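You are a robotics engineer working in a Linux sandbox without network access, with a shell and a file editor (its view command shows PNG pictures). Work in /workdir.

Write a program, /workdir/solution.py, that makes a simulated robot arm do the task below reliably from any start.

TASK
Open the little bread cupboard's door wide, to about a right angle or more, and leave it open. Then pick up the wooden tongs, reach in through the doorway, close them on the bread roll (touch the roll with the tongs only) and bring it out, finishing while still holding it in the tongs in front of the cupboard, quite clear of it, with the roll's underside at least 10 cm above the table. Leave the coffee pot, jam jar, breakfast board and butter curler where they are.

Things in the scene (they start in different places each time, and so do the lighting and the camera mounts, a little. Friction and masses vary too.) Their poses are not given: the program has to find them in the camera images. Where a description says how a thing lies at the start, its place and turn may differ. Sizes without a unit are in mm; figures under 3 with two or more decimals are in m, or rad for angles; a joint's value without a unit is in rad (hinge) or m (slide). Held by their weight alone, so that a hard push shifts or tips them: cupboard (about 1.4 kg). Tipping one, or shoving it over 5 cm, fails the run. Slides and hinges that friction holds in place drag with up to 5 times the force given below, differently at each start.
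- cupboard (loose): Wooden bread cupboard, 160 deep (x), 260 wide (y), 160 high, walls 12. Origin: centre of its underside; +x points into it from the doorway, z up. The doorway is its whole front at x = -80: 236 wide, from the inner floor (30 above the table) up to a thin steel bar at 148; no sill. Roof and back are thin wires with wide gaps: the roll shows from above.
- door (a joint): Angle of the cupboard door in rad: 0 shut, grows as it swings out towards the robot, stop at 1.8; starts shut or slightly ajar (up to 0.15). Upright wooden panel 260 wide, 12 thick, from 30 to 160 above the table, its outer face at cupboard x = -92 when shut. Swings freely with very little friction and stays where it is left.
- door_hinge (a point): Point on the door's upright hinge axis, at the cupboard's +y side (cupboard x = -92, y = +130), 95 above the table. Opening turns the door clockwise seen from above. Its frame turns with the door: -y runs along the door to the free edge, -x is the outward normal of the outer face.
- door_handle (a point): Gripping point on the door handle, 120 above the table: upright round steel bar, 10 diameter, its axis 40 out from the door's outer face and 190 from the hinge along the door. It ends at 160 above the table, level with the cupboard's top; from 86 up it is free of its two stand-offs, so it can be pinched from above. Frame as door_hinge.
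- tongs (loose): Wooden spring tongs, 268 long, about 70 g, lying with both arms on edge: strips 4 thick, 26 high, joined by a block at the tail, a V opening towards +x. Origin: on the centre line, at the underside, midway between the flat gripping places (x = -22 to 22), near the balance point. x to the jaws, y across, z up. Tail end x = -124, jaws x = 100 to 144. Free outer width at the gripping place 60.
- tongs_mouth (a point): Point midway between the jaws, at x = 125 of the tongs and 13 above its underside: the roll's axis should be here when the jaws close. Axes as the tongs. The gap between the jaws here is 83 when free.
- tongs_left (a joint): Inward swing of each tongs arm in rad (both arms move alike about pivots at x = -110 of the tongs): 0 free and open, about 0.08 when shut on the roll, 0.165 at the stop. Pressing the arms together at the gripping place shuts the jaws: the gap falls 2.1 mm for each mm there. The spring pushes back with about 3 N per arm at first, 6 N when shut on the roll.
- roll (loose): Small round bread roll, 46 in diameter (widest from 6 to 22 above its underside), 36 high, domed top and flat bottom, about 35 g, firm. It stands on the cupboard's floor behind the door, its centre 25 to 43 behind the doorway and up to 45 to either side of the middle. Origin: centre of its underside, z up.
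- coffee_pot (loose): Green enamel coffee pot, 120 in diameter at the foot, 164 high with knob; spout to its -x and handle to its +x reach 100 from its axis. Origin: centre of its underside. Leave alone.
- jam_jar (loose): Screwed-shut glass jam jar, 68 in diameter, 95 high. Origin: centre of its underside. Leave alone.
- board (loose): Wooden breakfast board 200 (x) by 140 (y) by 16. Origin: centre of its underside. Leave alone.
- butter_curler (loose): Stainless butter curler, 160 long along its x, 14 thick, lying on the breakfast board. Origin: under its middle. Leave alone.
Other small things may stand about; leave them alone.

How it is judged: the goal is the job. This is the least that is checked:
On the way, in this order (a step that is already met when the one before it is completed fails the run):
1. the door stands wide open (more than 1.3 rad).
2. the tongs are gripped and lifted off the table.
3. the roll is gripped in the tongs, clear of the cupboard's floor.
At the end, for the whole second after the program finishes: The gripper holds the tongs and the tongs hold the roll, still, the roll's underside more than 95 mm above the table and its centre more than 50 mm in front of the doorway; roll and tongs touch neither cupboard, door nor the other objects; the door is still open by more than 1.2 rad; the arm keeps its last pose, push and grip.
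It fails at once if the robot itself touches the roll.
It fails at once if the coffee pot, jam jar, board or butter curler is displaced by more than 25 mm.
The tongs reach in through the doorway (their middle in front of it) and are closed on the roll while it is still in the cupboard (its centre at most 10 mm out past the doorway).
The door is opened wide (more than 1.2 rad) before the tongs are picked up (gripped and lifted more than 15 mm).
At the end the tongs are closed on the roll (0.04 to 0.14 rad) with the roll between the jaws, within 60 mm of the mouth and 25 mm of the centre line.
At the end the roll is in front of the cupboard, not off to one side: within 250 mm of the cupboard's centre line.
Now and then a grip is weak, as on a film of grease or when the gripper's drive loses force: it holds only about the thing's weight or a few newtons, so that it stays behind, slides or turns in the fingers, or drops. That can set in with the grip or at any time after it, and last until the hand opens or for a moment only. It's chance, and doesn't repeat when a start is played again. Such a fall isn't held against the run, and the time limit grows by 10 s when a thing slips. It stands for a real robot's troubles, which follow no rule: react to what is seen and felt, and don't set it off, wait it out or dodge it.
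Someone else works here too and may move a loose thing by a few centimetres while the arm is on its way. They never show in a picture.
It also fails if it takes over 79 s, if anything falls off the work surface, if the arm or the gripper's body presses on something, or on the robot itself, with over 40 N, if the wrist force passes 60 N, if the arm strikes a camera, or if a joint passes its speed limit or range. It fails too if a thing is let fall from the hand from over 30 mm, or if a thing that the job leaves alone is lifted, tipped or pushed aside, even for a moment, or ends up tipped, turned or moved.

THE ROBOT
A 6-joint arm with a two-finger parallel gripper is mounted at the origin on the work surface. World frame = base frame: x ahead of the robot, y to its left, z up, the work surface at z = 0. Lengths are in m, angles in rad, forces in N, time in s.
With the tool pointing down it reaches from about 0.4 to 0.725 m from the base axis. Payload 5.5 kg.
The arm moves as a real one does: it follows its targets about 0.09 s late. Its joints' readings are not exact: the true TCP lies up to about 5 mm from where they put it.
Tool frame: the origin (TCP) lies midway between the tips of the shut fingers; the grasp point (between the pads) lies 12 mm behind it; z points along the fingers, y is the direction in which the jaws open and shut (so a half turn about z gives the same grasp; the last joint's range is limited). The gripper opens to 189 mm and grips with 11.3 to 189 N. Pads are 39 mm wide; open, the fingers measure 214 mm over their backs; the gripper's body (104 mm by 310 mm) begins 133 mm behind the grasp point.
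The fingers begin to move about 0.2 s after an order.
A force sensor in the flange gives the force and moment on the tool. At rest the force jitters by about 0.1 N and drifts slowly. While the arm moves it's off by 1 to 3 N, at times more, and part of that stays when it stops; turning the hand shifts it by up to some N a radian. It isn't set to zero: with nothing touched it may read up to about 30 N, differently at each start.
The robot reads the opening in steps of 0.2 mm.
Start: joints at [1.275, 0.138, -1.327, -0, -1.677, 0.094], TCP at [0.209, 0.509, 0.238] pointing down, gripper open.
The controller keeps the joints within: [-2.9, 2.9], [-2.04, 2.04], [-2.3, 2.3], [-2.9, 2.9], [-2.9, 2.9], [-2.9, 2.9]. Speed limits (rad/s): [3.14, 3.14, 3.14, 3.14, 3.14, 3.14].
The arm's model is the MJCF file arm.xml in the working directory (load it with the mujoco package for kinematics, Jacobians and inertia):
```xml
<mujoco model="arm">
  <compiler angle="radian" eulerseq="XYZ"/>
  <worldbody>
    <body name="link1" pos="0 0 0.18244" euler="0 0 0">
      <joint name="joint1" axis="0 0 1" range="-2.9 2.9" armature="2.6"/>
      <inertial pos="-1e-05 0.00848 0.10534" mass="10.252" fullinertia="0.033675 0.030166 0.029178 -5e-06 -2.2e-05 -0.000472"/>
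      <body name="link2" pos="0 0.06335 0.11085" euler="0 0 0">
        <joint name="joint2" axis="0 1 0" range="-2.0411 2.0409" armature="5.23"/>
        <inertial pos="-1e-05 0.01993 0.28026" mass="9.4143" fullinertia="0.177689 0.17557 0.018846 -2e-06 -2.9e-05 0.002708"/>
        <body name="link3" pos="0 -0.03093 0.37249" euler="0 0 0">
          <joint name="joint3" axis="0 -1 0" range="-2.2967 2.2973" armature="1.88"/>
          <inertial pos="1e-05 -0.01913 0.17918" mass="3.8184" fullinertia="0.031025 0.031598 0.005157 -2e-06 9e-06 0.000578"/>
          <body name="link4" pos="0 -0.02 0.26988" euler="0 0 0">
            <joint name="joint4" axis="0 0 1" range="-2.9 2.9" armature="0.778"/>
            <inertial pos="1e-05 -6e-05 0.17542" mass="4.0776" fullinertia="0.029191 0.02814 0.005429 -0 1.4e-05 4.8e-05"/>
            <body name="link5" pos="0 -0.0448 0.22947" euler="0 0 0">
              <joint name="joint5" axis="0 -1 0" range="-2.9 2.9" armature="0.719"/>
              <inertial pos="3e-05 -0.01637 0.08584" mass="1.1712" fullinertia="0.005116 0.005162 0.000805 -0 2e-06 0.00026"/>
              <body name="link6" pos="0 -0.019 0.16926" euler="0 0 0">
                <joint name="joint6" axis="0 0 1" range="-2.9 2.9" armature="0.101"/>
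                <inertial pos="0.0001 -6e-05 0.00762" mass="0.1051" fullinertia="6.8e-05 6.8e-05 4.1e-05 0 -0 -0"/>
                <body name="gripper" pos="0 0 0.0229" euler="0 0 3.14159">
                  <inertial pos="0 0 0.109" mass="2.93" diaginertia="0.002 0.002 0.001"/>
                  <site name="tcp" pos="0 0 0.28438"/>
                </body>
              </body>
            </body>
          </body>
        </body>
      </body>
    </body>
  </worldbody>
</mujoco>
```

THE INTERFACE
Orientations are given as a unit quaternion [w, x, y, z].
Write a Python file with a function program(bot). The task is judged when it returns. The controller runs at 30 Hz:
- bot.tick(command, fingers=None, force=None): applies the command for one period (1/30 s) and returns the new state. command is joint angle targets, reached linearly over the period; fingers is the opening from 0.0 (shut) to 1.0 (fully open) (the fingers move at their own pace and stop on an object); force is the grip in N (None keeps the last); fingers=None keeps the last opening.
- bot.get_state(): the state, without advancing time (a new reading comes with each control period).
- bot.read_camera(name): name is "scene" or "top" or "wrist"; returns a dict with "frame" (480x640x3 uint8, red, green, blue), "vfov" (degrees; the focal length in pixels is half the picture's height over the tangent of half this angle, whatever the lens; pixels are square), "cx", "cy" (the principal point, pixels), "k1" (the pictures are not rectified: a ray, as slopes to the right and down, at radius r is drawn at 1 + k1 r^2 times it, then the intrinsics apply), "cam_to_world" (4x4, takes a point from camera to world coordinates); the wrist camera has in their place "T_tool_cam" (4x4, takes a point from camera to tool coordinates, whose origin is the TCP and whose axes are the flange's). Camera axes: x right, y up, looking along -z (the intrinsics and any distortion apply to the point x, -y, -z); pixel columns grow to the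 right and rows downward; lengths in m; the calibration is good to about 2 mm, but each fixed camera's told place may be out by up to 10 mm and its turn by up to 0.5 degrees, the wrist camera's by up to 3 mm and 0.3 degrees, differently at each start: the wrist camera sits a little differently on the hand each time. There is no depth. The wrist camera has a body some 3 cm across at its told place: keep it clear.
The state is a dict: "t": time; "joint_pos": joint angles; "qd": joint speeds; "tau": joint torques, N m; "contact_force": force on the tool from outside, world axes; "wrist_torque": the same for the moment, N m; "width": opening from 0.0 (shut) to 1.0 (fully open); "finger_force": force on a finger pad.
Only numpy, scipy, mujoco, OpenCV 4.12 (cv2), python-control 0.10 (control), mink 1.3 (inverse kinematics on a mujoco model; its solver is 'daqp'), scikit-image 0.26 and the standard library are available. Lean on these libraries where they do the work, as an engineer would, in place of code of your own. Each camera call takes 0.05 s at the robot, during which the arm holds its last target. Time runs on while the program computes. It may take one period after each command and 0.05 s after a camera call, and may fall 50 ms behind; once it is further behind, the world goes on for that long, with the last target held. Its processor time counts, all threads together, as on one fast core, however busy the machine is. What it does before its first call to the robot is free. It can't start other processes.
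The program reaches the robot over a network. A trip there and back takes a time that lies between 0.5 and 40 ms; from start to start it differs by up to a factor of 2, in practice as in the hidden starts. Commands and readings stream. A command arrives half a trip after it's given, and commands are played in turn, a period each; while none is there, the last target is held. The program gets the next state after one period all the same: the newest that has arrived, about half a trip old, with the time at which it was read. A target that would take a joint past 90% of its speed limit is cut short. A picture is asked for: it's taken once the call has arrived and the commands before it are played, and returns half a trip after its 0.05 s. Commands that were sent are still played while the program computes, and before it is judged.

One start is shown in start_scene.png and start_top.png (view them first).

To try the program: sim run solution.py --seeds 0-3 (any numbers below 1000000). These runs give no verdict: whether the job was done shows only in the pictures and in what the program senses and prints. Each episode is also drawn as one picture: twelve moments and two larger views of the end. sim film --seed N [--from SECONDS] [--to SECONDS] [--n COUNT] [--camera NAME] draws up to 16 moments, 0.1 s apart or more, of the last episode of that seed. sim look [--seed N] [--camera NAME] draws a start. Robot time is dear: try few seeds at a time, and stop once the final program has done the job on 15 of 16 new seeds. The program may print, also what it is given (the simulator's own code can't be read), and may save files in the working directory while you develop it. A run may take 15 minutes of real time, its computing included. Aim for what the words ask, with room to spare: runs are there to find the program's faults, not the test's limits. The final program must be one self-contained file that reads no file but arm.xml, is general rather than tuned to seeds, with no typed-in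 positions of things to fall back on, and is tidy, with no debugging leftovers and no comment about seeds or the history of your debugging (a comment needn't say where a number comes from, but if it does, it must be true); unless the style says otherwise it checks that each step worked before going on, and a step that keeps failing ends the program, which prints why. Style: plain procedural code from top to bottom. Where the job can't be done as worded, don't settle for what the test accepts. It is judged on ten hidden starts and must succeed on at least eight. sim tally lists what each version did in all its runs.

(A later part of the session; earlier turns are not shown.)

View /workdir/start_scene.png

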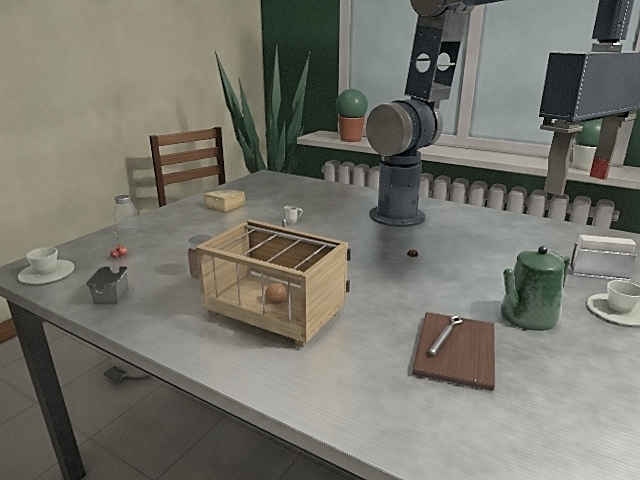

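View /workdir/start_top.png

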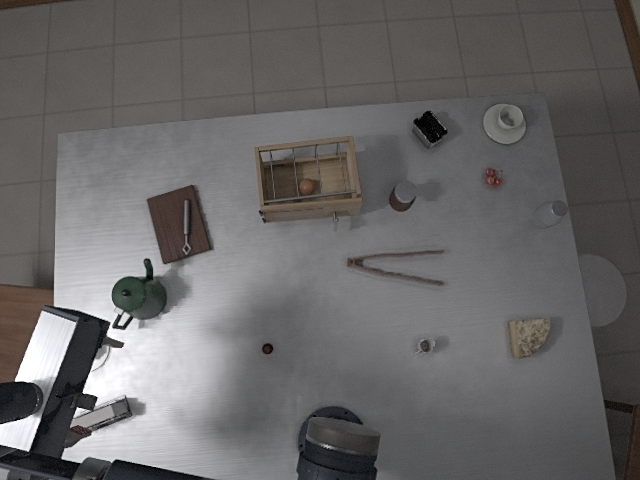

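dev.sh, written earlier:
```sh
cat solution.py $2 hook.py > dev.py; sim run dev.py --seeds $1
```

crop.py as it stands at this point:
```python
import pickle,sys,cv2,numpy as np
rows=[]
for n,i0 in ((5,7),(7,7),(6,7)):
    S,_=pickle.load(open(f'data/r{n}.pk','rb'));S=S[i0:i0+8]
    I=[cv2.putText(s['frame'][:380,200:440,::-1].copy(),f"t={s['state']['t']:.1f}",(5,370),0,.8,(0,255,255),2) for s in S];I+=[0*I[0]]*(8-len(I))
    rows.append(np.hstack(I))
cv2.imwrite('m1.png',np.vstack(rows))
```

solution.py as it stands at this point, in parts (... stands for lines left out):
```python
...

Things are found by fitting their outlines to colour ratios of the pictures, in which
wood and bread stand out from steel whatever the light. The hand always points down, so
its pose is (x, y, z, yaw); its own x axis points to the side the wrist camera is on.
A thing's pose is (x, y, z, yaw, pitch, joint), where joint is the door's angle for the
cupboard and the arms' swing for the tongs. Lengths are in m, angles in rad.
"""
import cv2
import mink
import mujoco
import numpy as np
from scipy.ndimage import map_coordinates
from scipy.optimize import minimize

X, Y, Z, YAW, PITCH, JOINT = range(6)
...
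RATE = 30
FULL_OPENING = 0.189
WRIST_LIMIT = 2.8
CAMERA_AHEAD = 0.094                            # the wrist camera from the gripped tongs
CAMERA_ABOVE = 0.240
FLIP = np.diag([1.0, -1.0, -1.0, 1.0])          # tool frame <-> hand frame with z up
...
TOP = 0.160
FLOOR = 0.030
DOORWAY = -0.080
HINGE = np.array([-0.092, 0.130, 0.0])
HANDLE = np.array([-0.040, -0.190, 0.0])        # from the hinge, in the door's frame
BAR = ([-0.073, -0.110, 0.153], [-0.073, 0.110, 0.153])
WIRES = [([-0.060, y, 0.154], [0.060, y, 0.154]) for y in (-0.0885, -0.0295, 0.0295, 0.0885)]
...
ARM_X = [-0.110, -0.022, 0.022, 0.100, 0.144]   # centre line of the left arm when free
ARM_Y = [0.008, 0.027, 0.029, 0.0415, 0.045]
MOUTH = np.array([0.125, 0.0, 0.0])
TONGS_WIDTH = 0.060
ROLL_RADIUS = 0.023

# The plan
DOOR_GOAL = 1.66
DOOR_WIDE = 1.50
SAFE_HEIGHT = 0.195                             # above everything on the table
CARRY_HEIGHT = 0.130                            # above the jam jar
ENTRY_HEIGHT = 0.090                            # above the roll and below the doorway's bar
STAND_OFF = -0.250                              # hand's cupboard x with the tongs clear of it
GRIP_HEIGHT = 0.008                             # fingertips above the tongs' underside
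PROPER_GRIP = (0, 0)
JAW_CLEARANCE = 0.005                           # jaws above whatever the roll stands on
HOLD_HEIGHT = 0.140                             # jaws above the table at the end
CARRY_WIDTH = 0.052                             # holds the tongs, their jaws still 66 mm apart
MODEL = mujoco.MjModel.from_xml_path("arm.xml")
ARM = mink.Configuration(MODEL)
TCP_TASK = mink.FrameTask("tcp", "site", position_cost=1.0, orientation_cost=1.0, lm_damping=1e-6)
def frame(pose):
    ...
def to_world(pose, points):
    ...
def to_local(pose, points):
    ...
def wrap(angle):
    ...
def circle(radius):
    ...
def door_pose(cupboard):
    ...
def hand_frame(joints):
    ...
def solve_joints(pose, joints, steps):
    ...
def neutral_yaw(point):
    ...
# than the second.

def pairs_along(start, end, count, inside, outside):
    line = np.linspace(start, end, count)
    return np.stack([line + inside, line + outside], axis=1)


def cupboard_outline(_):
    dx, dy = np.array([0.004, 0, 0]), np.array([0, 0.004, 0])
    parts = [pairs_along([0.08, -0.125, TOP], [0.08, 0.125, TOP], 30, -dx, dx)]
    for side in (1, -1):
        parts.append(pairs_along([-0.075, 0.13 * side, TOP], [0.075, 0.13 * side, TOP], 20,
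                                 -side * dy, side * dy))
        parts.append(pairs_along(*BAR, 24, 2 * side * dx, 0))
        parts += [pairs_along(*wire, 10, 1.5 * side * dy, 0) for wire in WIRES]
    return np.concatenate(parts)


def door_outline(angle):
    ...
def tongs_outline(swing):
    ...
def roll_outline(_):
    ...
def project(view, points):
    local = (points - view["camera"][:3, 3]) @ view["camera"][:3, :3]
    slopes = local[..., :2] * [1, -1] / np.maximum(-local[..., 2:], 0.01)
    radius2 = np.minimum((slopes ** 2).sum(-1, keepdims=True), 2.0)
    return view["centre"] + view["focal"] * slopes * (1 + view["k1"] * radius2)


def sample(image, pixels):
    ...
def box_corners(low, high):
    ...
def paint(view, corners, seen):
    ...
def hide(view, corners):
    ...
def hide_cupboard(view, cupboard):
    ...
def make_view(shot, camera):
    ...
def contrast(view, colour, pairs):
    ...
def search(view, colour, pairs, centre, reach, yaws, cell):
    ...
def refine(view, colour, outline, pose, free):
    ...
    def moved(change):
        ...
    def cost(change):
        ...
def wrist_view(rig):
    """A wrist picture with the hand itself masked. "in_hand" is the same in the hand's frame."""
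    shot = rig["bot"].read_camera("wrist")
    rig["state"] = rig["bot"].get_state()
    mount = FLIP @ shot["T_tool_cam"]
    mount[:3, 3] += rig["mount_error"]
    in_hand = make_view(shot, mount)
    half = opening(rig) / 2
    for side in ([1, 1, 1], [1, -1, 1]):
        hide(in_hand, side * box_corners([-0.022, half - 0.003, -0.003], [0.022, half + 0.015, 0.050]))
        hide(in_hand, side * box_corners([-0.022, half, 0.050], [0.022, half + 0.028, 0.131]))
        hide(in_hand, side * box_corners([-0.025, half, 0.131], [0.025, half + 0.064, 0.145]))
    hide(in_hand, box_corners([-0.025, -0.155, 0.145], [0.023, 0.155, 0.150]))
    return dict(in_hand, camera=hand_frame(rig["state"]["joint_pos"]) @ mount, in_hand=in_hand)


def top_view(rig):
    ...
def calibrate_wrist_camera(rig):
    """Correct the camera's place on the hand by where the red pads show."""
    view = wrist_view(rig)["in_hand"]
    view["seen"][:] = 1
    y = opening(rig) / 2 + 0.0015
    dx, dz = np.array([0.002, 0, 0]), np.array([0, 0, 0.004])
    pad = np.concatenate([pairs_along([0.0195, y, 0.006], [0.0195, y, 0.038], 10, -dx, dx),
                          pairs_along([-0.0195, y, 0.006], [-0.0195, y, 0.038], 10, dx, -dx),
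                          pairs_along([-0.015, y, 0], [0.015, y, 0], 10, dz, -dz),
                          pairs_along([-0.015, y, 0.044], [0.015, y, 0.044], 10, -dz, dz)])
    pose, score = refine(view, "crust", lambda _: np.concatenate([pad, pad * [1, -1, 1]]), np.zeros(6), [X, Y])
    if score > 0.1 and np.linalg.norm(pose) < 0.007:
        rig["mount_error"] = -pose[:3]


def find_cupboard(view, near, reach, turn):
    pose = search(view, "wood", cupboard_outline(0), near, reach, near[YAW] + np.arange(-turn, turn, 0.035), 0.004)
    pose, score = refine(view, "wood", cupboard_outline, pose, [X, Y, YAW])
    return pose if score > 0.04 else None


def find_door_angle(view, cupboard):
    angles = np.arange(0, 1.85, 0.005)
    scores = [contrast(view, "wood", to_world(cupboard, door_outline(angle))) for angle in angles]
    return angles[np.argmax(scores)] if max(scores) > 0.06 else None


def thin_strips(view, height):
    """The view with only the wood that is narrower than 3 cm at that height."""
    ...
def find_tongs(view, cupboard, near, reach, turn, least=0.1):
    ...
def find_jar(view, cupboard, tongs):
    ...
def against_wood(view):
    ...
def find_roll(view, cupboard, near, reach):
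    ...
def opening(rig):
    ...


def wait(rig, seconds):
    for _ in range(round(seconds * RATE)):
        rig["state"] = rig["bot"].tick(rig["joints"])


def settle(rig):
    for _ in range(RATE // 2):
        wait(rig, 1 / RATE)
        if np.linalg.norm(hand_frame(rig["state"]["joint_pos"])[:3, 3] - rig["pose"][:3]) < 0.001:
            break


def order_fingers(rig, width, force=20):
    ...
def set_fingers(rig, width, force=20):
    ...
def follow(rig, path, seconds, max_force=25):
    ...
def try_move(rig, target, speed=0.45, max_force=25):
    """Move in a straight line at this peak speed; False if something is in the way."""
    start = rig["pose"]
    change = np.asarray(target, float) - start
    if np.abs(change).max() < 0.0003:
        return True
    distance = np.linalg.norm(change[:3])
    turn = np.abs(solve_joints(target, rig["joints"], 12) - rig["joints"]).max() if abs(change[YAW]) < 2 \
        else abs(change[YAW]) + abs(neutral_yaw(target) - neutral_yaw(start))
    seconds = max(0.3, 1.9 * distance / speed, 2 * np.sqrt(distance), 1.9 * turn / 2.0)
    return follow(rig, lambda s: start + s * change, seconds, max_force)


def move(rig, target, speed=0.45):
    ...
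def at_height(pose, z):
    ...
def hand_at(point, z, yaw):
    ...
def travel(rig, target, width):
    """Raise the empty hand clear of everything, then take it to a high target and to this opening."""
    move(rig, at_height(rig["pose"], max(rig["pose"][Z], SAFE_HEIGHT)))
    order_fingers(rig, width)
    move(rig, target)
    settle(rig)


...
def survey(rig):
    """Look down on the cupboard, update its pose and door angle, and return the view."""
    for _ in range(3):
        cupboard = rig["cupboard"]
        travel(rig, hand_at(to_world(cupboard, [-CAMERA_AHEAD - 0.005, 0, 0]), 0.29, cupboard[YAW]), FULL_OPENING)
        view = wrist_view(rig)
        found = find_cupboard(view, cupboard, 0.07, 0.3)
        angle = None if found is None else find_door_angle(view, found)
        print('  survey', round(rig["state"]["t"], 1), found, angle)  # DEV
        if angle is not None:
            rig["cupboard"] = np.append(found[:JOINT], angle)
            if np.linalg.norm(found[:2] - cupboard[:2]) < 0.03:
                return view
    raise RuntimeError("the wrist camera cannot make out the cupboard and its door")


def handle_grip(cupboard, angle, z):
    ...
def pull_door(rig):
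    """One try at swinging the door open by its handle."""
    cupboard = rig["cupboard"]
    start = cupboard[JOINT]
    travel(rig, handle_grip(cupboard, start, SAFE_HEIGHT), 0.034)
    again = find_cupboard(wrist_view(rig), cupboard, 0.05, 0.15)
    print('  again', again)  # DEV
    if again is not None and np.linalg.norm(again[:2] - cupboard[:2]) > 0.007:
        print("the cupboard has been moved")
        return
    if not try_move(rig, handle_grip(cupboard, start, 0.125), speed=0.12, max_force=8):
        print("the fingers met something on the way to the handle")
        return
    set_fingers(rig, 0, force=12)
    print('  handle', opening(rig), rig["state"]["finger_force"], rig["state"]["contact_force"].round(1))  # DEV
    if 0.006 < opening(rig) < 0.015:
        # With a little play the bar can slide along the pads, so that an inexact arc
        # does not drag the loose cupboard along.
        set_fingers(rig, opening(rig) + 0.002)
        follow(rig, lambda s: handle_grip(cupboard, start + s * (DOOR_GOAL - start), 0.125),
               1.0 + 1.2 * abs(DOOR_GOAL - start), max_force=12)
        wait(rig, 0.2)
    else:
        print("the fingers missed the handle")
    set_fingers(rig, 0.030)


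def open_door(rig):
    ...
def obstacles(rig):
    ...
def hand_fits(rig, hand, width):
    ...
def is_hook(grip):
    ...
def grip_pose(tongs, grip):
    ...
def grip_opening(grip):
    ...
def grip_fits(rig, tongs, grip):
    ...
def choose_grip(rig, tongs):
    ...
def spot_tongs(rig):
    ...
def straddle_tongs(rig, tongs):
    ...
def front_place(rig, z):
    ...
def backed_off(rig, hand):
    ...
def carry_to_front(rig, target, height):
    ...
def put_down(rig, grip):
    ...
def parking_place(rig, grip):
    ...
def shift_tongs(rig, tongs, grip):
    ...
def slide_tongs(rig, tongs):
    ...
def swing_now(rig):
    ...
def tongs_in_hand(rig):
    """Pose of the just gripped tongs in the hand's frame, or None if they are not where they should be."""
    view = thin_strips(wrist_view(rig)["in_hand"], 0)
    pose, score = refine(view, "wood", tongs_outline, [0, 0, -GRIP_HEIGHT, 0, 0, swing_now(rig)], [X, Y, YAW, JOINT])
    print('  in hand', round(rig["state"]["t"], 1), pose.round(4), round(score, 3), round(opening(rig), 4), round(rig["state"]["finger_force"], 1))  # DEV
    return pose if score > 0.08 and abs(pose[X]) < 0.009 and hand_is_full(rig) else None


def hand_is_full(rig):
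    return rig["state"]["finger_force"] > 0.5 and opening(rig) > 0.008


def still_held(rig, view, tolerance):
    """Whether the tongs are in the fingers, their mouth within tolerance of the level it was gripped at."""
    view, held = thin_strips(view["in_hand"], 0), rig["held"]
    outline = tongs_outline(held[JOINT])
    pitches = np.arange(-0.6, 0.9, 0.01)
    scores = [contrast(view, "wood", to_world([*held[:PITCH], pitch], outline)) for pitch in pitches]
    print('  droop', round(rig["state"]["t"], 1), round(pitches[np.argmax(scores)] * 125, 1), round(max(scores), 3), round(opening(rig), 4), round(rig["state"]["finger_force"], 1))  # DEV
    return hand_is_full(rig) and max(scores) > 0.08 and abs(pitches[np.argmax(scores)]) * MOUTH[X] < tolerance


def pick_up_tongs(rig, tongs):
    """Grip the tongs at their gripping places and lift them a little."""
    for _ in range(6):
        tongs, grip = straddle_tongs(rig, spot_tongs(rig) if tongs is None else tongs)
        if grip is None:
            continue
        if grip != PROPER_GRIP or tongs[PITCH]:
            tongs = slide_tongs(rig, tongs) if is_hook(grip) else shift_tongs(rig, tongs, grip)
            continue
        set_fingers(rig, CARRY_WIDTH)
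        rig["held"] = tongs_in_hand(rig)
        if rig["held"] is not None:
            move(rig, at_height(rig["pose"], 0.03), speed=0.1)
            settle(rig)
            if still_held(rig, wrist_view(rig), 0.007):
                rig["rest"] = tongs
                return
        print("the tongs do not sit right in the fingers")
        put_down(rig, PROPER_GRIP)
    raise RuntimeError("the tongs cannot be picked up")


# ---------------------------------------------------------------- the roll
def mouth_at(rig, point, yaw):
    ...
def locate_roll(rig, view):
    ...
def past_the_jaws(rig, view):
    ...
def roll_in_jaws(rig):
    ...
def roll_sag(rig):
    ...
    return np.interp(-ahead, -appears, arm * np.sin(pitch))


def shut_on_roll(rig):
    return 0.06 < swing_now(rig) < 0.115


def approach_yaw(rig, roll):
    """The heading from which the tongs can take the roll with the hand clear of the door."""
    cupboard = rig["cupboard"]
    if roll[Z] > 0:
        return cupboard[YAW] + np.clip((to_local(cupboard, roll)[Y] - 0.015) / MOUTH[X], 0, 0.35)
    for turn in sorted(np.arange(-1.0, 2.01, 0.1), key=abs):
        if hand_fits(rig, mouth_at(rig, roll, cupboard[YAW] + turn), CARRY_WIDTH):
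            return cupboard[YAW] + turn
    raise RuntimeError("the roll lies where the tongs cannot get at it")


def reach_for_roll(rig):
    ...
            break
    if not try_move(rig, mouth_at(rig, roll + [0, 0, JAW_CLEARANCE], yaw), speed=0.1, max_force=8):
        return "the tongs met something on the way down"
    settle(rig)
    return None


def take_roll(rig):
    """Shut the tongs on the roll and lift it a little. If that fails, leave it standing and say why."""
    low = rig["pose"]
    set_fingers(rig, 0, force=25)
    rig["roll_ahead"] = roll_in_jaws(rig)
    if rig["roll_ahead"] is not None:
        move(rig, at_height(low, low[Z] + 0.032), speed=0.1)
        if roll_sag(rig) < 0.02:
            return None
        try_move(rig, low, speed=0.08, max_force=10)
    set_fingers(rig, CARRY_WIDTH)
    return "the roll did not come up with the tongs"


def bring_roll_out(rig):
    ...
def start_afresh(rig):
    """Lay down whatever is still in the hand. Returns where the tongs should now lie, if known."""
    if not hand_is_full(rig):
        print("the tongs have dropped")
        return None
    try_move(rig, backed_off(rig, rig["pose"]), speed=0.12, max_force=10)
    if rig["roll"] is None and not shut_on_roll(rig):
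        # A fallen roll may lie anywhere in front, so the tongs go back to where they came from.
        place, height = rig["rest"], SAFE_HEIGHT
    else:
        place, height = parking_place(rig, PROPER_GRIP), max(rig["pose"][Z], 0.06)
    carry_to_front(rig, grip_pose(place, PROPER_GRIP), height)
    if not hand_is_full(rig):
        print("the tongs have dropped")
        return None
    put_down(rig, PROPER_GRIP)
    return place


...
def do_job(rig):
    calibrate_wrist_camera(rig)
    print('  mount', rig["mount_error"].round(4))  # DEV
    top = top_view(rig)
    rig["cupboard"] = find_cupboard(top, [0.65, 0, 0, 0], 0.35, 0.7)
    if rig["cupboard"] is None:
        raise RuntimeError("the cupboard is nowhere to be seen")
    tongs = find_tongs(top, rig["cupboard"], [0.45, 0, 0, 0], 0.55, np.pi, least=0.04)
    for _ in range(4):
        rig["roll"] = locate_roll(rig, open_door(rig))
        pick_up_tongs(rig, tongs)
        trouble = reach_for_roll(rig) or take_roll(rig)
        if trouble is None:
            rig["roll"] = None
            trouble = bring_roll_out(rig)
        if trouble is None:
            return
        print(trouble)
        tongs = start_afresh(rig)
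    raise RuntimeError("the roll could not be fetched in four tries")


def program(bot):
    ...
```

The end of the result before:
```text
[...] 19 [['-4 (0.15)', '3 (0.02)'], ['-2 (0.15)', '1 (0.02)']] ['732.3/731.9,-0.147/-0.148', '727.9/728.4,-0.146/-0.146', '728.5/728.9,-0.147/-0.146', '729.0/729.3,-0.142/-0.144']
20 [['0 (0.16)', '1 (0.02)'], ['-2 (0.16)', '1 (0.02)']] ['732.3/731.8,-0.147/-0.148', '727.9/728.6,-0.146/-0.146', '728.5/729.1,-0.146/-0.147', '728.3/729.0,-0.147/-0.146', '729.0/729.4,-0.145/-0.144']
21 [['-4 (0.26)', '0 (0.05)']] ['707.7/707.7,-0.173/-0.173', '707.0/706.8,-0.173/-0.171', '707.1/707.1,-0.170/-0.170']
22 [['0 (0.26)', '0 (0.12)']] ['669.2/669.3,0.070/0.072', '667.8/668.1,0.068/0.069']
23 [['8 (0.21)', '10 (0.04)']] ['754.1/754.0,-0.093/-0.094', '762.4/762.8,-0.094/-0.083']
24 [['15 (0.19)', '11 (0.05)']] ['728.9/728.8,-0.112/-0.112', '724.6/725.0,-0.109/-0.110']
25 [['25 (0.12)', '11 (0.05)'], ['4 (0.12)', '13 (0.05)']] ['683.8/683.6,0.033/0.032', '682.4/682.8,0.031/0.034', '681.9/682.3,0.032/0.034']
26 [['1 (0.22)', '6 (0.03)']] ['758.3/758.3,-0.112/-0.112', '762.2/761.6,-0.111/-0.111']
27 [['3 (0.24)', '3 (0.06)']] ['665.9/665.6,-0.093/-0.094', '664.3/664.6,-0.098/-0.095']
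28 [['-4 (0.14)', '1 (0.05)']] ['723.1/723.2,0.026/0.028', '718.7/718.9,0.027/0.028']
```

```bash
cd /workdir; cat > t9.py <<'E'
import pickle,types,sys,glob
exec(open('solution.py').read()); P=print; print=lambda *a:L.append(a);L=[];ims=[]
for n in (23,26,28,6):
    S,_=pickle.load(open(f'data/r{n}.pk','rb'));cur=[S[0]]
    rig={'bot':types.SimpleNamespace(read_camera=lambda n:cur[0],get_state=lambda:cur[0]['state']),'mount_error':np.zeros(3)}
    calibrate_wrist_camera(rig)
    for s in (S[2],S[4]):
        cur[0]=s;v=wrist_view(rig);H=hand_frame(s['state']['joint_pos']);rig['pose']=np.array([*H[:3,3],np.arctan2(H[1,0],H[0,0])])
        cup=find_cupboard(v,[*to_world(rig['pose'],[.1,0,0])[:2],0,rig['pose'][3]],.07,.3)
        o=cupboard_outline(0);D=np.arange(-10,10.1,2)
        for nm,k in (('back',o[:,0,0]>.0755),('bar',abs(o[:,1,0]+.073)<1e-6)):
            P(n,nm,cup[0].round(4),[round(float(contrast(v,'wood',to_world(cup,o[k]+[d/1e3,0,0]))),2) for d in D])
        im=s['frame'].copy()
        for p in project(v,to_world(cup,o[:,1])): cv2.circle(im,p.round().astype(int),1,(0,255,0),-1)
        ims.append(np.vstack([im[:260,100:560],cv2.cvtColor(np.uint8(v['wood'][:260,100:560]*400),8)]))
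cv2.imwrite('m1.png',np.vstack([np.hstack(ims[:4]),np.hstack(ims[4:])])[...,::-1])
E
python t9.py
```

View /workdir/m1.png

```text
23 back 0.7541 [-0.02, 0.07, 0.21, 0.31, 0.31, 0.25, 0.12, 0.02, 0.0, 0.0, 0.0]
23 bar 0.7541 [-0.09, -0.17, -0.17, -0.1, 0.05, 0.23, 0.25, 0.22, 0.1, -0.02, -0.04]
23 back 0.7624 [0.16, 0.27, 0.32, 0.28, 0.18, 0.0, 0.0, 0.0, 0.0, 0.0, 0.0]
23 bar 0.7624 [-0.01, -0.0, 0.02, 0.05, 0.09, 0.12, 0.12, 0.07, -0.01, -0.08, -0.11]
26 back 0.7583 [-0.02, 0.06, 0.2, 0.31, 0.33, 0.29, 0.15, 0.03, 0.0, 0.0, 0.0]
26 bar 0.7583 [-0.14, -0.17, -0.14, -0.04, 0.12, 0.23, 0.26, 0.23, 0.14, 0.06, -0.03]
26 back 0.7622 [0.2, 0.31, 0.33, 0.29, 0.15, 0.0, 0.0, 0.0, 0.0, 0.0, 0.0]
26 bar 0.7622 [0.0, 0.03, 0.05, 0.09, 0.12, 0.1, 0.08, 0.01, -0.06, -0.11, -0.12]
28 back 0.7231 [0.07, 0.24, 0.0, 0.0, 0.0, 0.0, 0.0, 0.0, 0.0, 0.0, 0.0]
28 bar 0.7231 [-0.19, -0.15, 0.01, 0.17, 0.25, 0.3, 0.23, 0.12, 0.01, -0.11, -0.15]
28 back 0.7187 [-0.12, -0.05, 0.05, 0.22, 0.33, 0.35, 0.29, 0.14, 0.02, 0.0, 0.0]
28 bar 0.7187 [-0.01, -0.01, -0.0, 0.0, 0.02, 0.04, 0.05, 0.08, 0.1, 0.1, 0.07]
6 back 0.7324 [0.09, 0.24, 0.31, 0.31, 0.05, 0.0, 0.0, 0.0, 0.0, 0.0, 0.0]
6 bar 0.7324 [-0.19, -0.18, -0.09, 0.1, 0.25, 0.31, 0.26, 0.12, -0.01, -0.11, -0.13]
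6 back 0.7281 [-0.08, -0.02, 0.07, 0.22, 0.3, 0.31, 0.23, 0.09, 0.01, 0.0, 0.0]
6 bar 0.7281 [-0.01, -0.01, -0.01, -0.01, 0.01, 0.04, 0.06, 0.1, 0.11, 0.08, 0.05]
```

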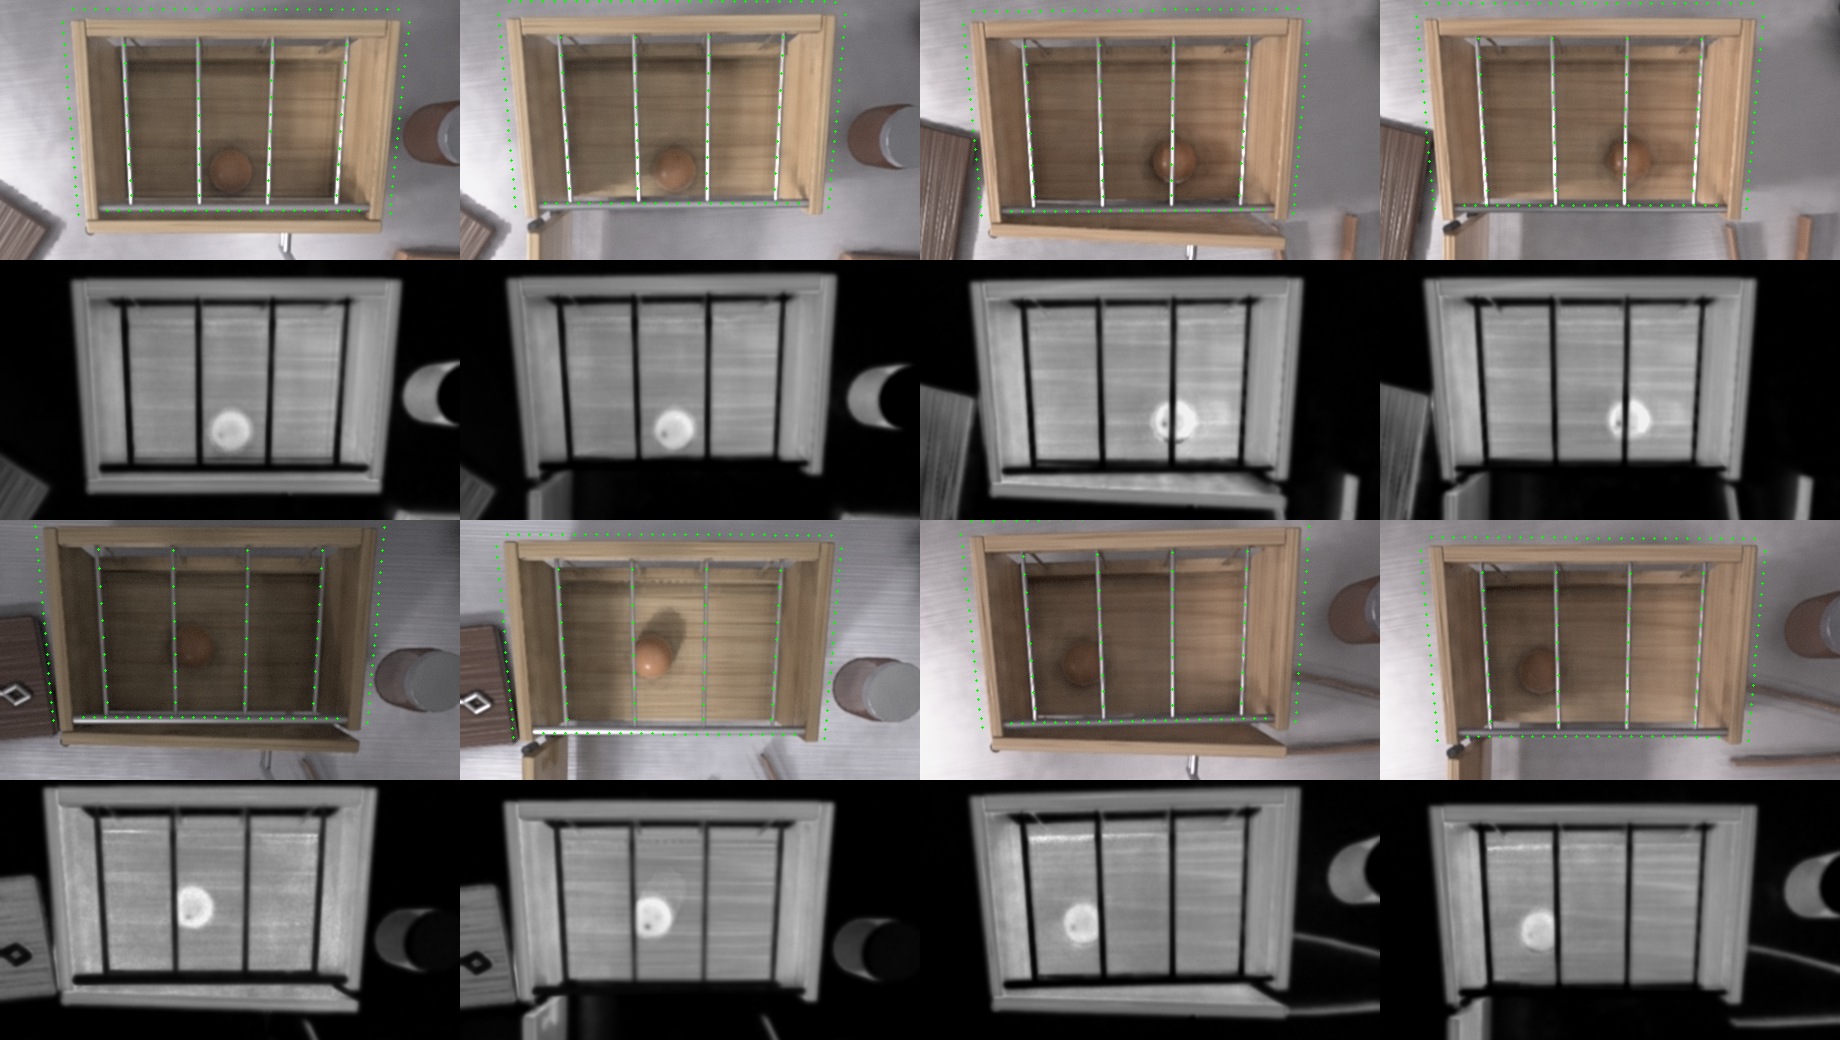

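```bash
cd /workdir; python - <<'E'
s=open('solution.py').read()
def rep(a,b,n=1):
    global s
    assert s.count(a)==n,(s.count(a),a);s=s.replace(a,b)
def between(a,b,t):
    global s
    i=s.index(a);j=s.index(b,i);s=s[:i]+t+s[j:]
rep('def cupboard_outline(_):','def cupboard_outline(door_angle):')
rep('''        parts.append(pairs_along(*BAR, 24, 2 * side * dx, 0))
        parts += [pairs_along(*wire, 10, 1.5 * side * dy, 0) for wire in WIRES]
''','''        parts += [pairs_along(*wire, 10, 1.5 * side * dy, 0) for wire in WIRES]
        if door_angle < 0.5:
            # The steel bar only shows with the door behind it.
            parts.append(pairs_along(*BAR, 24, 2 * side * dx, 0))
''')
between('def find_cupboard(','def find_door_angle','''def find_cupboard(view, near, reach, turn):
    yaws = near[YAW] + np.arange(-turn, turn, 0.035)
    pose = search(view, "wood", cupboard_outline(near[JOINT]), near, reach, yaws, 0.004)
    pose[JOINT] = near[JOINT]
    pose, score = refine(view, "wood", cupboard_outline, pose, [X, Y, YAW])
    return pose if score > 0.04 else None


''')
rep('[0.65, 0, 0, 0], 0.35','[0.65, 0, 0, 0, 0, 0], 0.35')
rep('''        travel(rig, hand_at(to_world(cupboard, [-CAMERA_AHEAD - 0.005, 0, 0]), 0.29, cupboard[YAW]), FULL_OPENING)
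''','''        point = to_world(cupboard, [0.012 - CAMERA_AHEAD, 0, 0])
        point *= min(1, 0.70 / np.linalg.norm(point))
        travel(rig, hand_at(point, SURVEY_HEIGHT, cupboard[YAW]), FULL_OPENING)
''')
rep('< 0.03:\n                return view','< 0.02:\n                return view')
rep('0.29','SURVEY_HEIGHT',2)
rep('SAFE_HEIGHT = ','SURVEY_HEIGHT = 0.290                           # the wrist camera sees the whole cupboard\nSAFE_HEIGHT = ')
rep('''        wait(rig, 0.2)
    else:''','''        wait(rig, 0.2)
        cupboard[JOINT] = DOOR_GOAL
    else:''')
between('def approach_yaw(','def take_roll','''def pose_for_roll(rig, roll):
    """Hand pose with the open jaws round the roll, as squarely as walls, door and bar allow."""
    cupboard = rig["cupboard"]
    inside = roll[Z] > 0
    # Coming in aslant keeps the hand away from the door when the roll is on that side.
    liked = np.clip((to_local(cupboard, roll)[Y] - 0.015) / MOUTH[X], 0, 0.3)
    slants = sorted(np.arange(-0.3, 0.4, 0.05) if inside else np.arange(-1, 2, 0.1), key=lambda s: abs(s - liked))
    tips = to_world(rig["held"], [[ARM_X[-1], y, 0] for y in (-0.038, 0.038)])
    for short, aside in product((0, 0.005, 0.010), (0, 0.003, -0.003, 0.006, -0.006)):
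        for slant in slants:
            yaw = cupboard[YAW] + slant
            hand = mouth_at(rig, to_world([*roll, yaw], [-short, aside, JAW_CLEARANCE]), yaw)
            between_walls = np.abs(to_local(cupboard, to_world(hand, tips))[:, Y]).max() < 0.113
            if (between_walls or not inside) and hand_fits(rig, hand, CARRY_WIDTH):
                return hand
    raise RuntimeError("the roll lies where the tongs cannot get at it")


def reach_for_roll(rig):
    """Go in above the roll, line up on it and lower the jaws round it. Returns what went wrong, if anything."""
    hand = pose_for_roll(rig, rig["roll"])
    carry_to_front(rig, np.array([*front_place(rig, 0), hand[YAW]]), CARRY_HEIGHT)
    move(rig, backed_off(rig, at_height(hand, ENTRY_HEIGHT)), speed=0.25)
    if not still_held(rig, 0.012):
        return "the tongs slipped on the way"
    for _ in range(4):
        if not try_move(rig, at_height(hand, ENTRY_HEIGHT), speed=0.2, max_force=8):
            return "the tongs met something on the way in"
        settle(rig)
        if not hand_is_full(rig):
            return "the tongs slipped above the roll"
        last = rig["roll"]
        roll = find_roll(past_the_jaws(rig, wrist_view(rig)), rig["cupboard"], last, 0.05 if last[Z] > 0 else 0.12)
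        if roll is None:
            return "the roll is not where it was"
        rig["roll"] = roll
        hand = pose_for_roll(rig, roll)
        if np.linalg.norm(roll - last) < 0.006:
            break
    if not (try_move(rig, at_height(hand, ENTRY_HEIGHT), speed=0.1, max_force=8)
            and try_move(rig, hand, speed=0.1, max_force=8)):
        return "the tongs met something on the way down"
    return None if hand_is_full(rig) else "the tongs slipped on the way down"


''')
rep('import cv2\n','from itertools import product\n\nimport cv2\n')
rep('ENTRY_HEIGHT = 0.090 ','ENTRY_HEIGHT = 0.096 ')
rep('def still_held(rig, view, tolerance):','def still_held(rig, tolerance):')
rep('''    view, held = thin_strips(view["in_hand"], 0), rig["held"]
''','''    settle(rig)
    view, held = thin_strips(wrist_view(rig)["in_hand"], 0), rig["held"]
''')
rep('''            settle(rig)
            if still_held(rig, wrist_view(rig), 0.007):''','''            if still_held(rig, 0.007):''')
rep('''    low = rig["pose"]
''','''    settle(rig)
    low = rig["pose"]
''')
rep("        hand = pose_for_roll(rig, roll)\n","        hand = pose_for_roll(rig, roll)\n        print('  hand', to_local(rig['cupboard'], hand[:3]), hand[3] - rig['cupboard'][3])  # DEV\n")
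open('solution.py','w').write(s)
E
for s in 206 201 202; do bash dev.sh $s | grep -v -E '^      (mount|handle|jar|tongs)|drawn'; done; cat solution.py | grep -v '# DEV' | sed -n '255,420p'
```

```text
seed 206: ran (35.37 s, 0.53 s of it while the program computed)
  peaks (forces smoothed over 0.04 s; joint_speed as a share of its limit): {'wrist_N': 5.43, 'joint_speed': 0.62}; upsets: ['tongs was moved 22 mm at 15.8 s']
  printed:
      survey 3.1 [ 0.7044  0.0839  0.     -0.0585  0.      0.    ] 0.1
      again [ 0.7059  0.0854  0.     -0.0541  0.      0.1   ]
      survey 13.0 [ 0.7026  0.0838  0.     -0.056   0.      1.66  ] 1.6300000000000001
      roll [-0.0026  0.0001  0.03  ] 0.105
      in hand 21.2 [ 0.003  -0.0007 -0.008  -0.0021  0.      0.0296] 0.245 0.0521 4.5
      droop 22.1 1.3 0.244 0.0521 4.2
      droop 26.2 0.0 0.235 0.0521 4.2
      roll [-0.0034  0.0006  0.03  ] 0.11
      hand [-0.1314  0.0016  0.043 ] -5.551115123125783e-17
      jaws 29.6 0.1241 0.115 0.0422 25.0
      jaws 30.5 0.1238 0.115 0.0422 25.0
      jaws 32.2 0.1247 0.24 0.0422 25.0
      jaws 33.6 0.1241 0.247 0.0422 25.0
      jaws 34.1 0.1241 0.247 0.0422 25.0
    holding the roll in the tongs, door open by 1.63 rad
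    log 29
1 run
seed 201: ran (33.02 s, 0.64 s of it while the program computed)
  peaks (forces smoothed over 0.04 s; joint_speed as a share of its limit): {'wrist_N': 4.03, 'joint_speed': 0.61}
  printed:
      survey 3.3 [ 0.6837 -0.0035  0.      0.0322  0.      0.    ] 0.08
      again [ 0.6853 -0.0014  0.      0.0341  0.      0.08  ]
      survey 13.4 [ 0.6819 -0.0039  0.      0.0327  0.      1.66  ] 1.6300000000000001
      roll [0.0102 0.0622 0.03  ] 0.07
      in hand 18.7 [ 0.0009 -0.001  -0.008  -0.0039  0.      0.0316] 0.32 0.0521 3.7
      droop 19.5 0.0 0.324 0.0521 3.7
      droop 23.3 2.5 0.315 0.0521 3.7
      roll [0.0094 0.064  0.03  ] 0.101
      hand [-0.1153  0.0467  0.043 ] 0.1499999999999999
      jaws 26.9 0.1244 0.102 0.0422 25.0
      jaws 27.7 0.1241 0.096 0.0422 25.0
      jaws 29.6 0.1253 0.225 0.0422 25.0
      jaws 31.2 0.1247 0.257 0.0422 25.0
      jaws 31.7 0.1253 0.256 0.0422 25.0
    holding the roll in the tongs, door open by 1.63 rad
    log 30
1 run
seed 202: ran (32.62 s, 0.4 s of it while the program computed)
  peaks (forces smoothed over 0.04 s; joint_speed as a share of its limit): {'wrist_N': 4.15, 'joint_speed': 0.62}
  printed:
      survey 3.1 [0.6693 0.0609 0.     0.0719 0.     0.    ] 0.055
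      again [0.67   0.0628 0.     0.0733 0.     0.055 ]
      survey 13.2 [0.6679 0.0607 0.     0.0725 0.     1.66  ] 1.6300000000000001
      roll [-0.0151 -0.0745  0.03  ] 0.109
      in hand 19.0 [ 0.0023 -0.0011 -0.008  -0.0072  0.      0.0358] 0.43 0.0521 4.1
      droop 19.8 0.0 0.433 0.0521 4.0
      droop 23.3 0.0 0.413 0.0521 4.0
      roll [-0.0169 -0.0747  0.03  ] 0.133
      hand [-0.1442 -0.0727  0.043 ] -5.551115123125783e-17
      jaws 26.6 0.1244 0.14 0.0424 25.0
      jaws 27.5 0.1244 0.153 0.0424 25.0
      jaws 29.1 0.125 0.245 0.0424 25.0
      jaws 30.8 0.1244 0.259 0.0424 25.0
      jaws 31.3 0.1247 0.26 0.0424 25.0
    holding the roll in the tongs, door open by 1.63 rad
    log 31
1 run


def wrist_view(rig):
    """A wrist picture with the hand itself masked. "in_hand" is the same in the hand's frame."""
    shot = rig["bot"].read_camera("wrist")
    rig["state"] = rig["bot"].get_state()
    mount = FLIP @ shot["T_tool_cam"]
    mount[:3, 3] += rig["mount_error"]
    in_hand = make_view(shot, mount)
    half = opening(rig) / 2
    for side in ([1, 1, 1], [1, -1, 1]):
        hide(in_hand, side * box_corners([-0.022, half - 0.003, -0.003], [0.022, half + 0.015, 0.050]))
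        hide(in_hand, side * box_corners([-0.022, half, 0.050], [0.022, half + 0.028, 0.131]))
        hide(in_hand, side * box_corners([-0.025, half, 0.131], [0.025, half + 0.064, 0.145]))
    hide(in_hand, box_corners([-0.025, -0.155, 0.145], [0.023, 0.155, 0.150]))
    return dict(in_hand, camera=hand_frame(rig["state"]["joint_pos"]) @ mount, in_hand=in_hand)


def top_view(rig):
    shot = rig["bot"].read_camera("top")
    return make_view(shot, shot["cam_to_world"])


def calibrate_wrist_camera(rig):
    """Correct the camera's place on the hand by where the red pads show."""
    view = wrist_view(rig)["in_hand"]
    view["seen"][:] = 1
    y = opening(rig) / 2 + 0.0015
    dx, dz = np.array([0.002, 0, 0]), np.array([0, 0, 0.004])
    pad = np.concatenate([pairs_along([0.0195, y, 0.006], [0.0195, y, 0.038], 10, -dx, dx),
                          pairs_along([-0.0195, y, 0.006], [-0.0195, y, 0.038], 10, dx, -dx),
                          pairs_along([-0.015, y, 0], [0.015, y, 0], 10, dz, -dz),
                          pairs_along([-0.015, y, 0.044], [0.015, y, 0.044], 10, -dz, dz)])
    pose, score = refine(view, "crust", lambda _: np.concatenate([pad, pad * [1, -1, 1]]), np.zeros(6), [X, Y])
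    if score > 0.1 and np.linalg.norm(pose) < 0.007:
        rig["mount_error"] = -pose[:3]


def find_cupboard(view, near, reach, turn):
    yaws = near[YAW] + np.arange(-turn, turn, 0.035)
    pose = search(view, "wood", cupboard_outline(near[JOINT]), near, reach, yaws, 0.004)
    pose[JOINT] = near[JOINT]
    pose, score = refine(view, "wood", cupboard_outline, pose, [X, Y, YAW])
    return pose if score > 0.04 else None


def find_door_angle(view, cupboard):
    angles = np.arange(0, 1.85, 0.005)
    scores = [contrast(view, "wood", to_world(cupboard, door_outline(angle))) for angle in angles]
    return angles[np.argmax(scores)] if max(scores) > 0.06 else None


def thin_strips(view, height):
    """The view with only the wood that is narrower than 3 cm at that height."""
    size = int(0.03 * view["focal"] / (view["camera"][Z, 3] - height)) | 1
    return dict(view, seen=view["seen"].copy(),
                wood=cv2.morphologyEx(view["wood"], cv2.MORPH_TOPHAT, np.ones((size, size), np.uint8)))


def find_tongs(view, cupboard, near, reach, turn, least=0.1):
    """Tongs lying on the table, or leaning with their jaws on the cupboard's floor."""
    view = thin_strips(view, 0.013)
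    hide_cupboard(view, cupboard)
    pose = search(view, "wood", tongs_outline(0), [near[X], near[Y], 0], reach,
                  near[YAW] + np.arange(-turn, turn, 0.05), 0.004)
    pose, score = refine(view, "wood", tongs_outline, pose, [X, Y, YAW])
    tail, mouth = to_local(cupboard, to_world(pose, [-MOUTH, MOUTH]))
    if mouth[X] > DOORWAY and abs(mouth[Y]) < 0.118:
        slope = FLOOR / (2 * MOUTH[X] * (DOORWAY - tail[X]) / (mouth[X] - tail[X]))
        pose[Z], pose[PITCH] = slope * MOUTH[X], -slope
        pose, score = refine(view, "wood", tongs_outline, pose, [X, Y, YAW])
    return pose if score > least else None


def find_jar(view, cupboard, tongs):
    """The jam jar, if it stands near the tongs: a crescent of jam between its foot and its lid."""
    view = dict(view, seen=view["seen"].copy())
    hide_cupboard(view, cupboard)
    hide(view, to_world(tongs, [[x, side * (y + 0.005), z] for x, y in zip([-0.128, *ARM_X[1:]], ARM_Y)
                                for side in (1, -1) for z in (0, 0.026)]))
    axis = np.arange(-0.17, 0.17, 0.005)
    places = tongs[:3] * [1, 1, 0] + np.stack(np.meshgrid(axis, axis, 0), axis=-1).reshape(-1, 1, 3)
    towards = view["camera"][:3, 3] - places
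    turn = np.arctan2(towards[..., Y], towards[..., X]) + np.linspace(-1.1, 1.1, 12)
    ring = np.stack([np.cos(turn), np.sin(turn), 0 * turn], axis=-1)
    jam = view["wood"] * view["seen"]
    probes = ((0.026, 0.005), (0.037, 0.005), (0.037, 0.090), (0.027, 0.090))
    foot_in, foot_out, lid_out, lid_in = (sample(jam, project(view, places + ring * radius + [0, 0, z]))
                                          for radius, z in probes)
    scores = np.minimum((foot_in - foot_out).mean(axis=1), (lid_out - lid_in).mean(axis=1))
    return places[scores.argmax(), 0] if scores.max() > 0.06 else None


def against_wood(view):
    """The view with steel bridged and masked, and as crust only what is redder than the cupboard."""
    steel = cv2.dilate(np.uint8(view["wood"] < 0.2), np.ones((5, 5), np.uint8)) > 0
    bridged = cv2.morphologyEx(view["crust"], cv2.MORPH_CLOSE, np.ones((15, 15), np.uint8))
    crust = np.where(steel, bridged, view["crust"]) - np.median(view["crust"][view["wood"] >= 0.2])
    return dict(view, crust=np.maximum(crust, 0), seen=view["seen"] * ~steel)


def find_roll(view, cupboard, near, reach):
    """The roll's underside centre, within reach of near and on its level."""
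    inside = near[Z] > 0
    if not inside:
        view = dict(view, seen=view["seen"].copy())
        hide_cupboard(view, cupboard)
    bread = against_wood(view) if inside else view
    pose = search(dict(bread, seen=view["seen"]), "crust", roll_outline(0), near, reach, [0], 0.003)
    pose, score = refine(bread, "crust", roll_outline, pose, [X, Y])
    return pose[:3] if score > (0.045 if inside else 0.09) else None


# ---------------------------------------------------------------- motion

def opening(rig):
    return rig["state"]["width"] * FULL_OPENING


def wait(rig, seconds):
    for _ in range(round(seconds * RATE)):
        rig["state"] = rig["bot"].tick(rig["joints"])


def settle(rig):
    for _ in range(RATE // 2):
        wait(rig, 1 / RATE)
        if np.linalg.norm(hand_frame(rig["state"]["joint_pos"])[:3, 3] - rig["pose"][:3]) < 0.001:
            break


def order_fingers(rig, width, force=20):
    rig["state"] = rig["bot"].tick(rig["joints"], width / FULL_OPENING, force)


def set_fingers(rig, width, force=20):
    """Order an opening and wait until the fingers have come to rest."""
    order_fingers(rig, width, force)
    wait(rig, 0.3)
    for _ in range(20):
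        before = opening(rig)
        wait(rig, 0.1)
        if abs(opening(rig) - before) < 0.0003:
            break


def follow(rig, path, seconds, max_force=25):
    """Run path(0..1) with a smooth start and stop. On meeting something, give way and return False."""
    rest = rig["state"]["contact_force"].copy()
    trail = [(rig["pose"], rig["joints"])]
    count = int(np.ceil(seconds * RATE))
    for u in np.minimum(np.arange(1, count + 4) / count, 1):
        rig["pose"] = path(u ** 3 * (10 - 15 * u + 6 * u * u))
        rig["joints"] = solve_joints(rig["pose"], rig["joints"], 3)
        trail.append((rig["pose"], rig["joints"]))
        wait(rig, 1 / RATE)
        if np.linalg.norm(rig["state"]["contact_force"] - rest) > max_force:
            for rig["pose"], rig["joints"] in trail[::-2][:4]:
                wait(rig, 1 / RATE)
            return False
    return True


def try_move(rig, target, speed=0.45, max_force=25):
    """Move in a straight line at this peak speed; False if something is in the way."""
    start = rig["pose"]
```

```bash
cd /workdir; python - <<'E'
s=open('solution.py').read()
def rep(a,b,n=1):
    global s
    assert s.count(a)==n,(s.count(a),a);s=s.replace(a,b)
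def between(a,b,t):
    global s
    i=s.index(a);j=s.index(b,i);s=s[:i]+t+s[j:]
between('    turn = np.abs(solve_joints','    seconds = max(0.3','''    swivel = neutral_yaw(target) - neutral_yaw(start)
    turn = max(abs(swivel), abs(swivel - change[YAW]))      # of the first and of the last joint
''')
rep('''    again = find_cupboard(wrist_view(rig), cupboard, 0.05, 0.15)
''','''    again = find_cupboard(wrist_view(rig), cupboard, 0.05, 0.15) if start < DOOR_AJAR else None
''')
rep('door_angle < 0.5','door_angle < DOOR_AJAR')
rep('DOOR_GOAL = 1.66\nDOOR_WIDE = 1.50\n','DOOR_AJAR = 0.50\nDOOR_WIDE = 1.50\nDOOR_GOAL = 1.66\n')
rep('''    return pose if score > 0.08 and abs(pose[X]) < 0.009 and hand_is_full(rig) else None
''','''    squeezed = hand_is_full(rig) and abs(opening(rig) - CARRY_WIDTH) < 0.003
    return pose if squeezed and score > 0.08 and abs(pose[X]) < 0.009 else None
''')
rep('''    put_down(rig, PROPER_GRIP)
    return place


# ---''','''    if shut_on_roll(rig):
        # Tongs that hang from the fingers are laid over backwards, keeping the fingers off the roll.
        start = rig["pose"]
        back = np.clip(np.hypot(start[X], start[Y]) - 0.36, 0, 0.09)
        arc = frame(start)[:, [X, Z]] * [-back, 0.04 - start[Z]]
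        follow(rig, lambda s: start + arc @ [np.sin(s * np.pi / 2), 1 - np.cos(s * np.pi / 2)], 1.8, max_force=14)
    put_down(rig, PROPER_GRIP)
    return np.array([*at_height(rig["pose"], 0), 0, 0])


# ---''')
open('solution.py','w').write(s)
E
cat > iE.py <<'E'

_rs=roll_sag;_n=[0]
def roll_sag(rig):
    _n[0]+=1
    return 0.08 if _n[0]==3 else _rs(rig)
E
bash dev.sh 5 iE.py | grep -v -E '^      (mount|handle|jar)'
```

```text
seed 5: ran (53.23 s, 0.66 s of it while the program computed)
  peaks (forces smoothed over 0.04 s; joint_speed as a share of its limit): {'wrist_N': 10.4, 'joint_speed': 0.62}
  printed:
      tongs [ 0.4792 -0.335   0.      0.7004  0.      0.    ] 0.113
      survey 3.4 [ 0.7345  0.0175  0.     -0.081   0.      0.    ] 0.13
      again [ 0.7353  0.0186  0.     -0.0757  0.      0.13  ]
      survey 13.3 [ 0.733   0.0174  0.     -0.0756  0.      1.66  ] 1.655
      roll [-0.0528 -0.0101  0.03  ] 0.108
      tongs [ 0.4811 -0.3393  0.      0.7085  0.      0.    ] 0.271
      tongs [ 0.4795 -0.3401  0.      0.7074  0.      0.    ] 0.301
      in hand 18.9 [ 0.0018 -0.0006 -0.008  -0.0004  0.      0.0307] 0.351 0.0521 3.9
      droop 19.8 2.5 0.357 0.0521 3.8
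      droop 23.9 2.5 0.334 0.0521 3.8
      roll [-0.0541 -0.0098  0.03  ] 0.115
      hand [-0.1809 -0.0091  0.043 ] -5.551115123125783e-17
      jaws 27.0 0.1226 0.119 0.0426 25.0
      jaws 27.9 0.1235 0.125 0.0426 25.0
      jaws 29.0 0.1247 0.251 0.0426 25.0
    the roll slipped as it was held up
      survey 37.0 [ 0.7331  0.0175  0.     -0.0745  0.      1.655 ] 1.655
      roll [0.0484 0.1014 0.03  ] 0.015
      roll [-0.2129 -0.0609  0.    ] 0.216
      tongs [ 0.393  -0.0177  0.     -0.0783  0.      0.    ] 0.273
      roll [-0.2136 -0.0599  0.    ] 0.239
      tongs [ 0.3911 -0.0179  0.     -0.0794  0.      0.    ] 0.306
      in hand 43.0 [ 0.0009 -0.0007 -0.008  -0.0001  0.      0.0307] 0.346 0.0521 3.9
      droop 43.8 0.0 0.349 0.0521 3.8
      droop 46.4 1.3 0.353 0.0521 3.8
      roll [-0.2137 -0.0601  0.    ] 0.235
      hand [-0.3396 -0.0594  0.013 ] -2.220446049250313e-16
      jaws 48.8 0.1241 0.263 0.0424 25.0
      jaws 49.6 0.1238 0.271 0.0424 25.0
      jaws 49.7 0.1238 0.27 0.0424 25.0
      jaws 51.4 0.1247 0.282 0.0424 25.0
      jaws 51.9 0.1247 0.282 0.0424 25.0
    holding the roll in the tongs, door open by 1.66 rad
    log 32
seed 5 drawn, picture: /workdir/pics/film_37_5.png
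1 run
```

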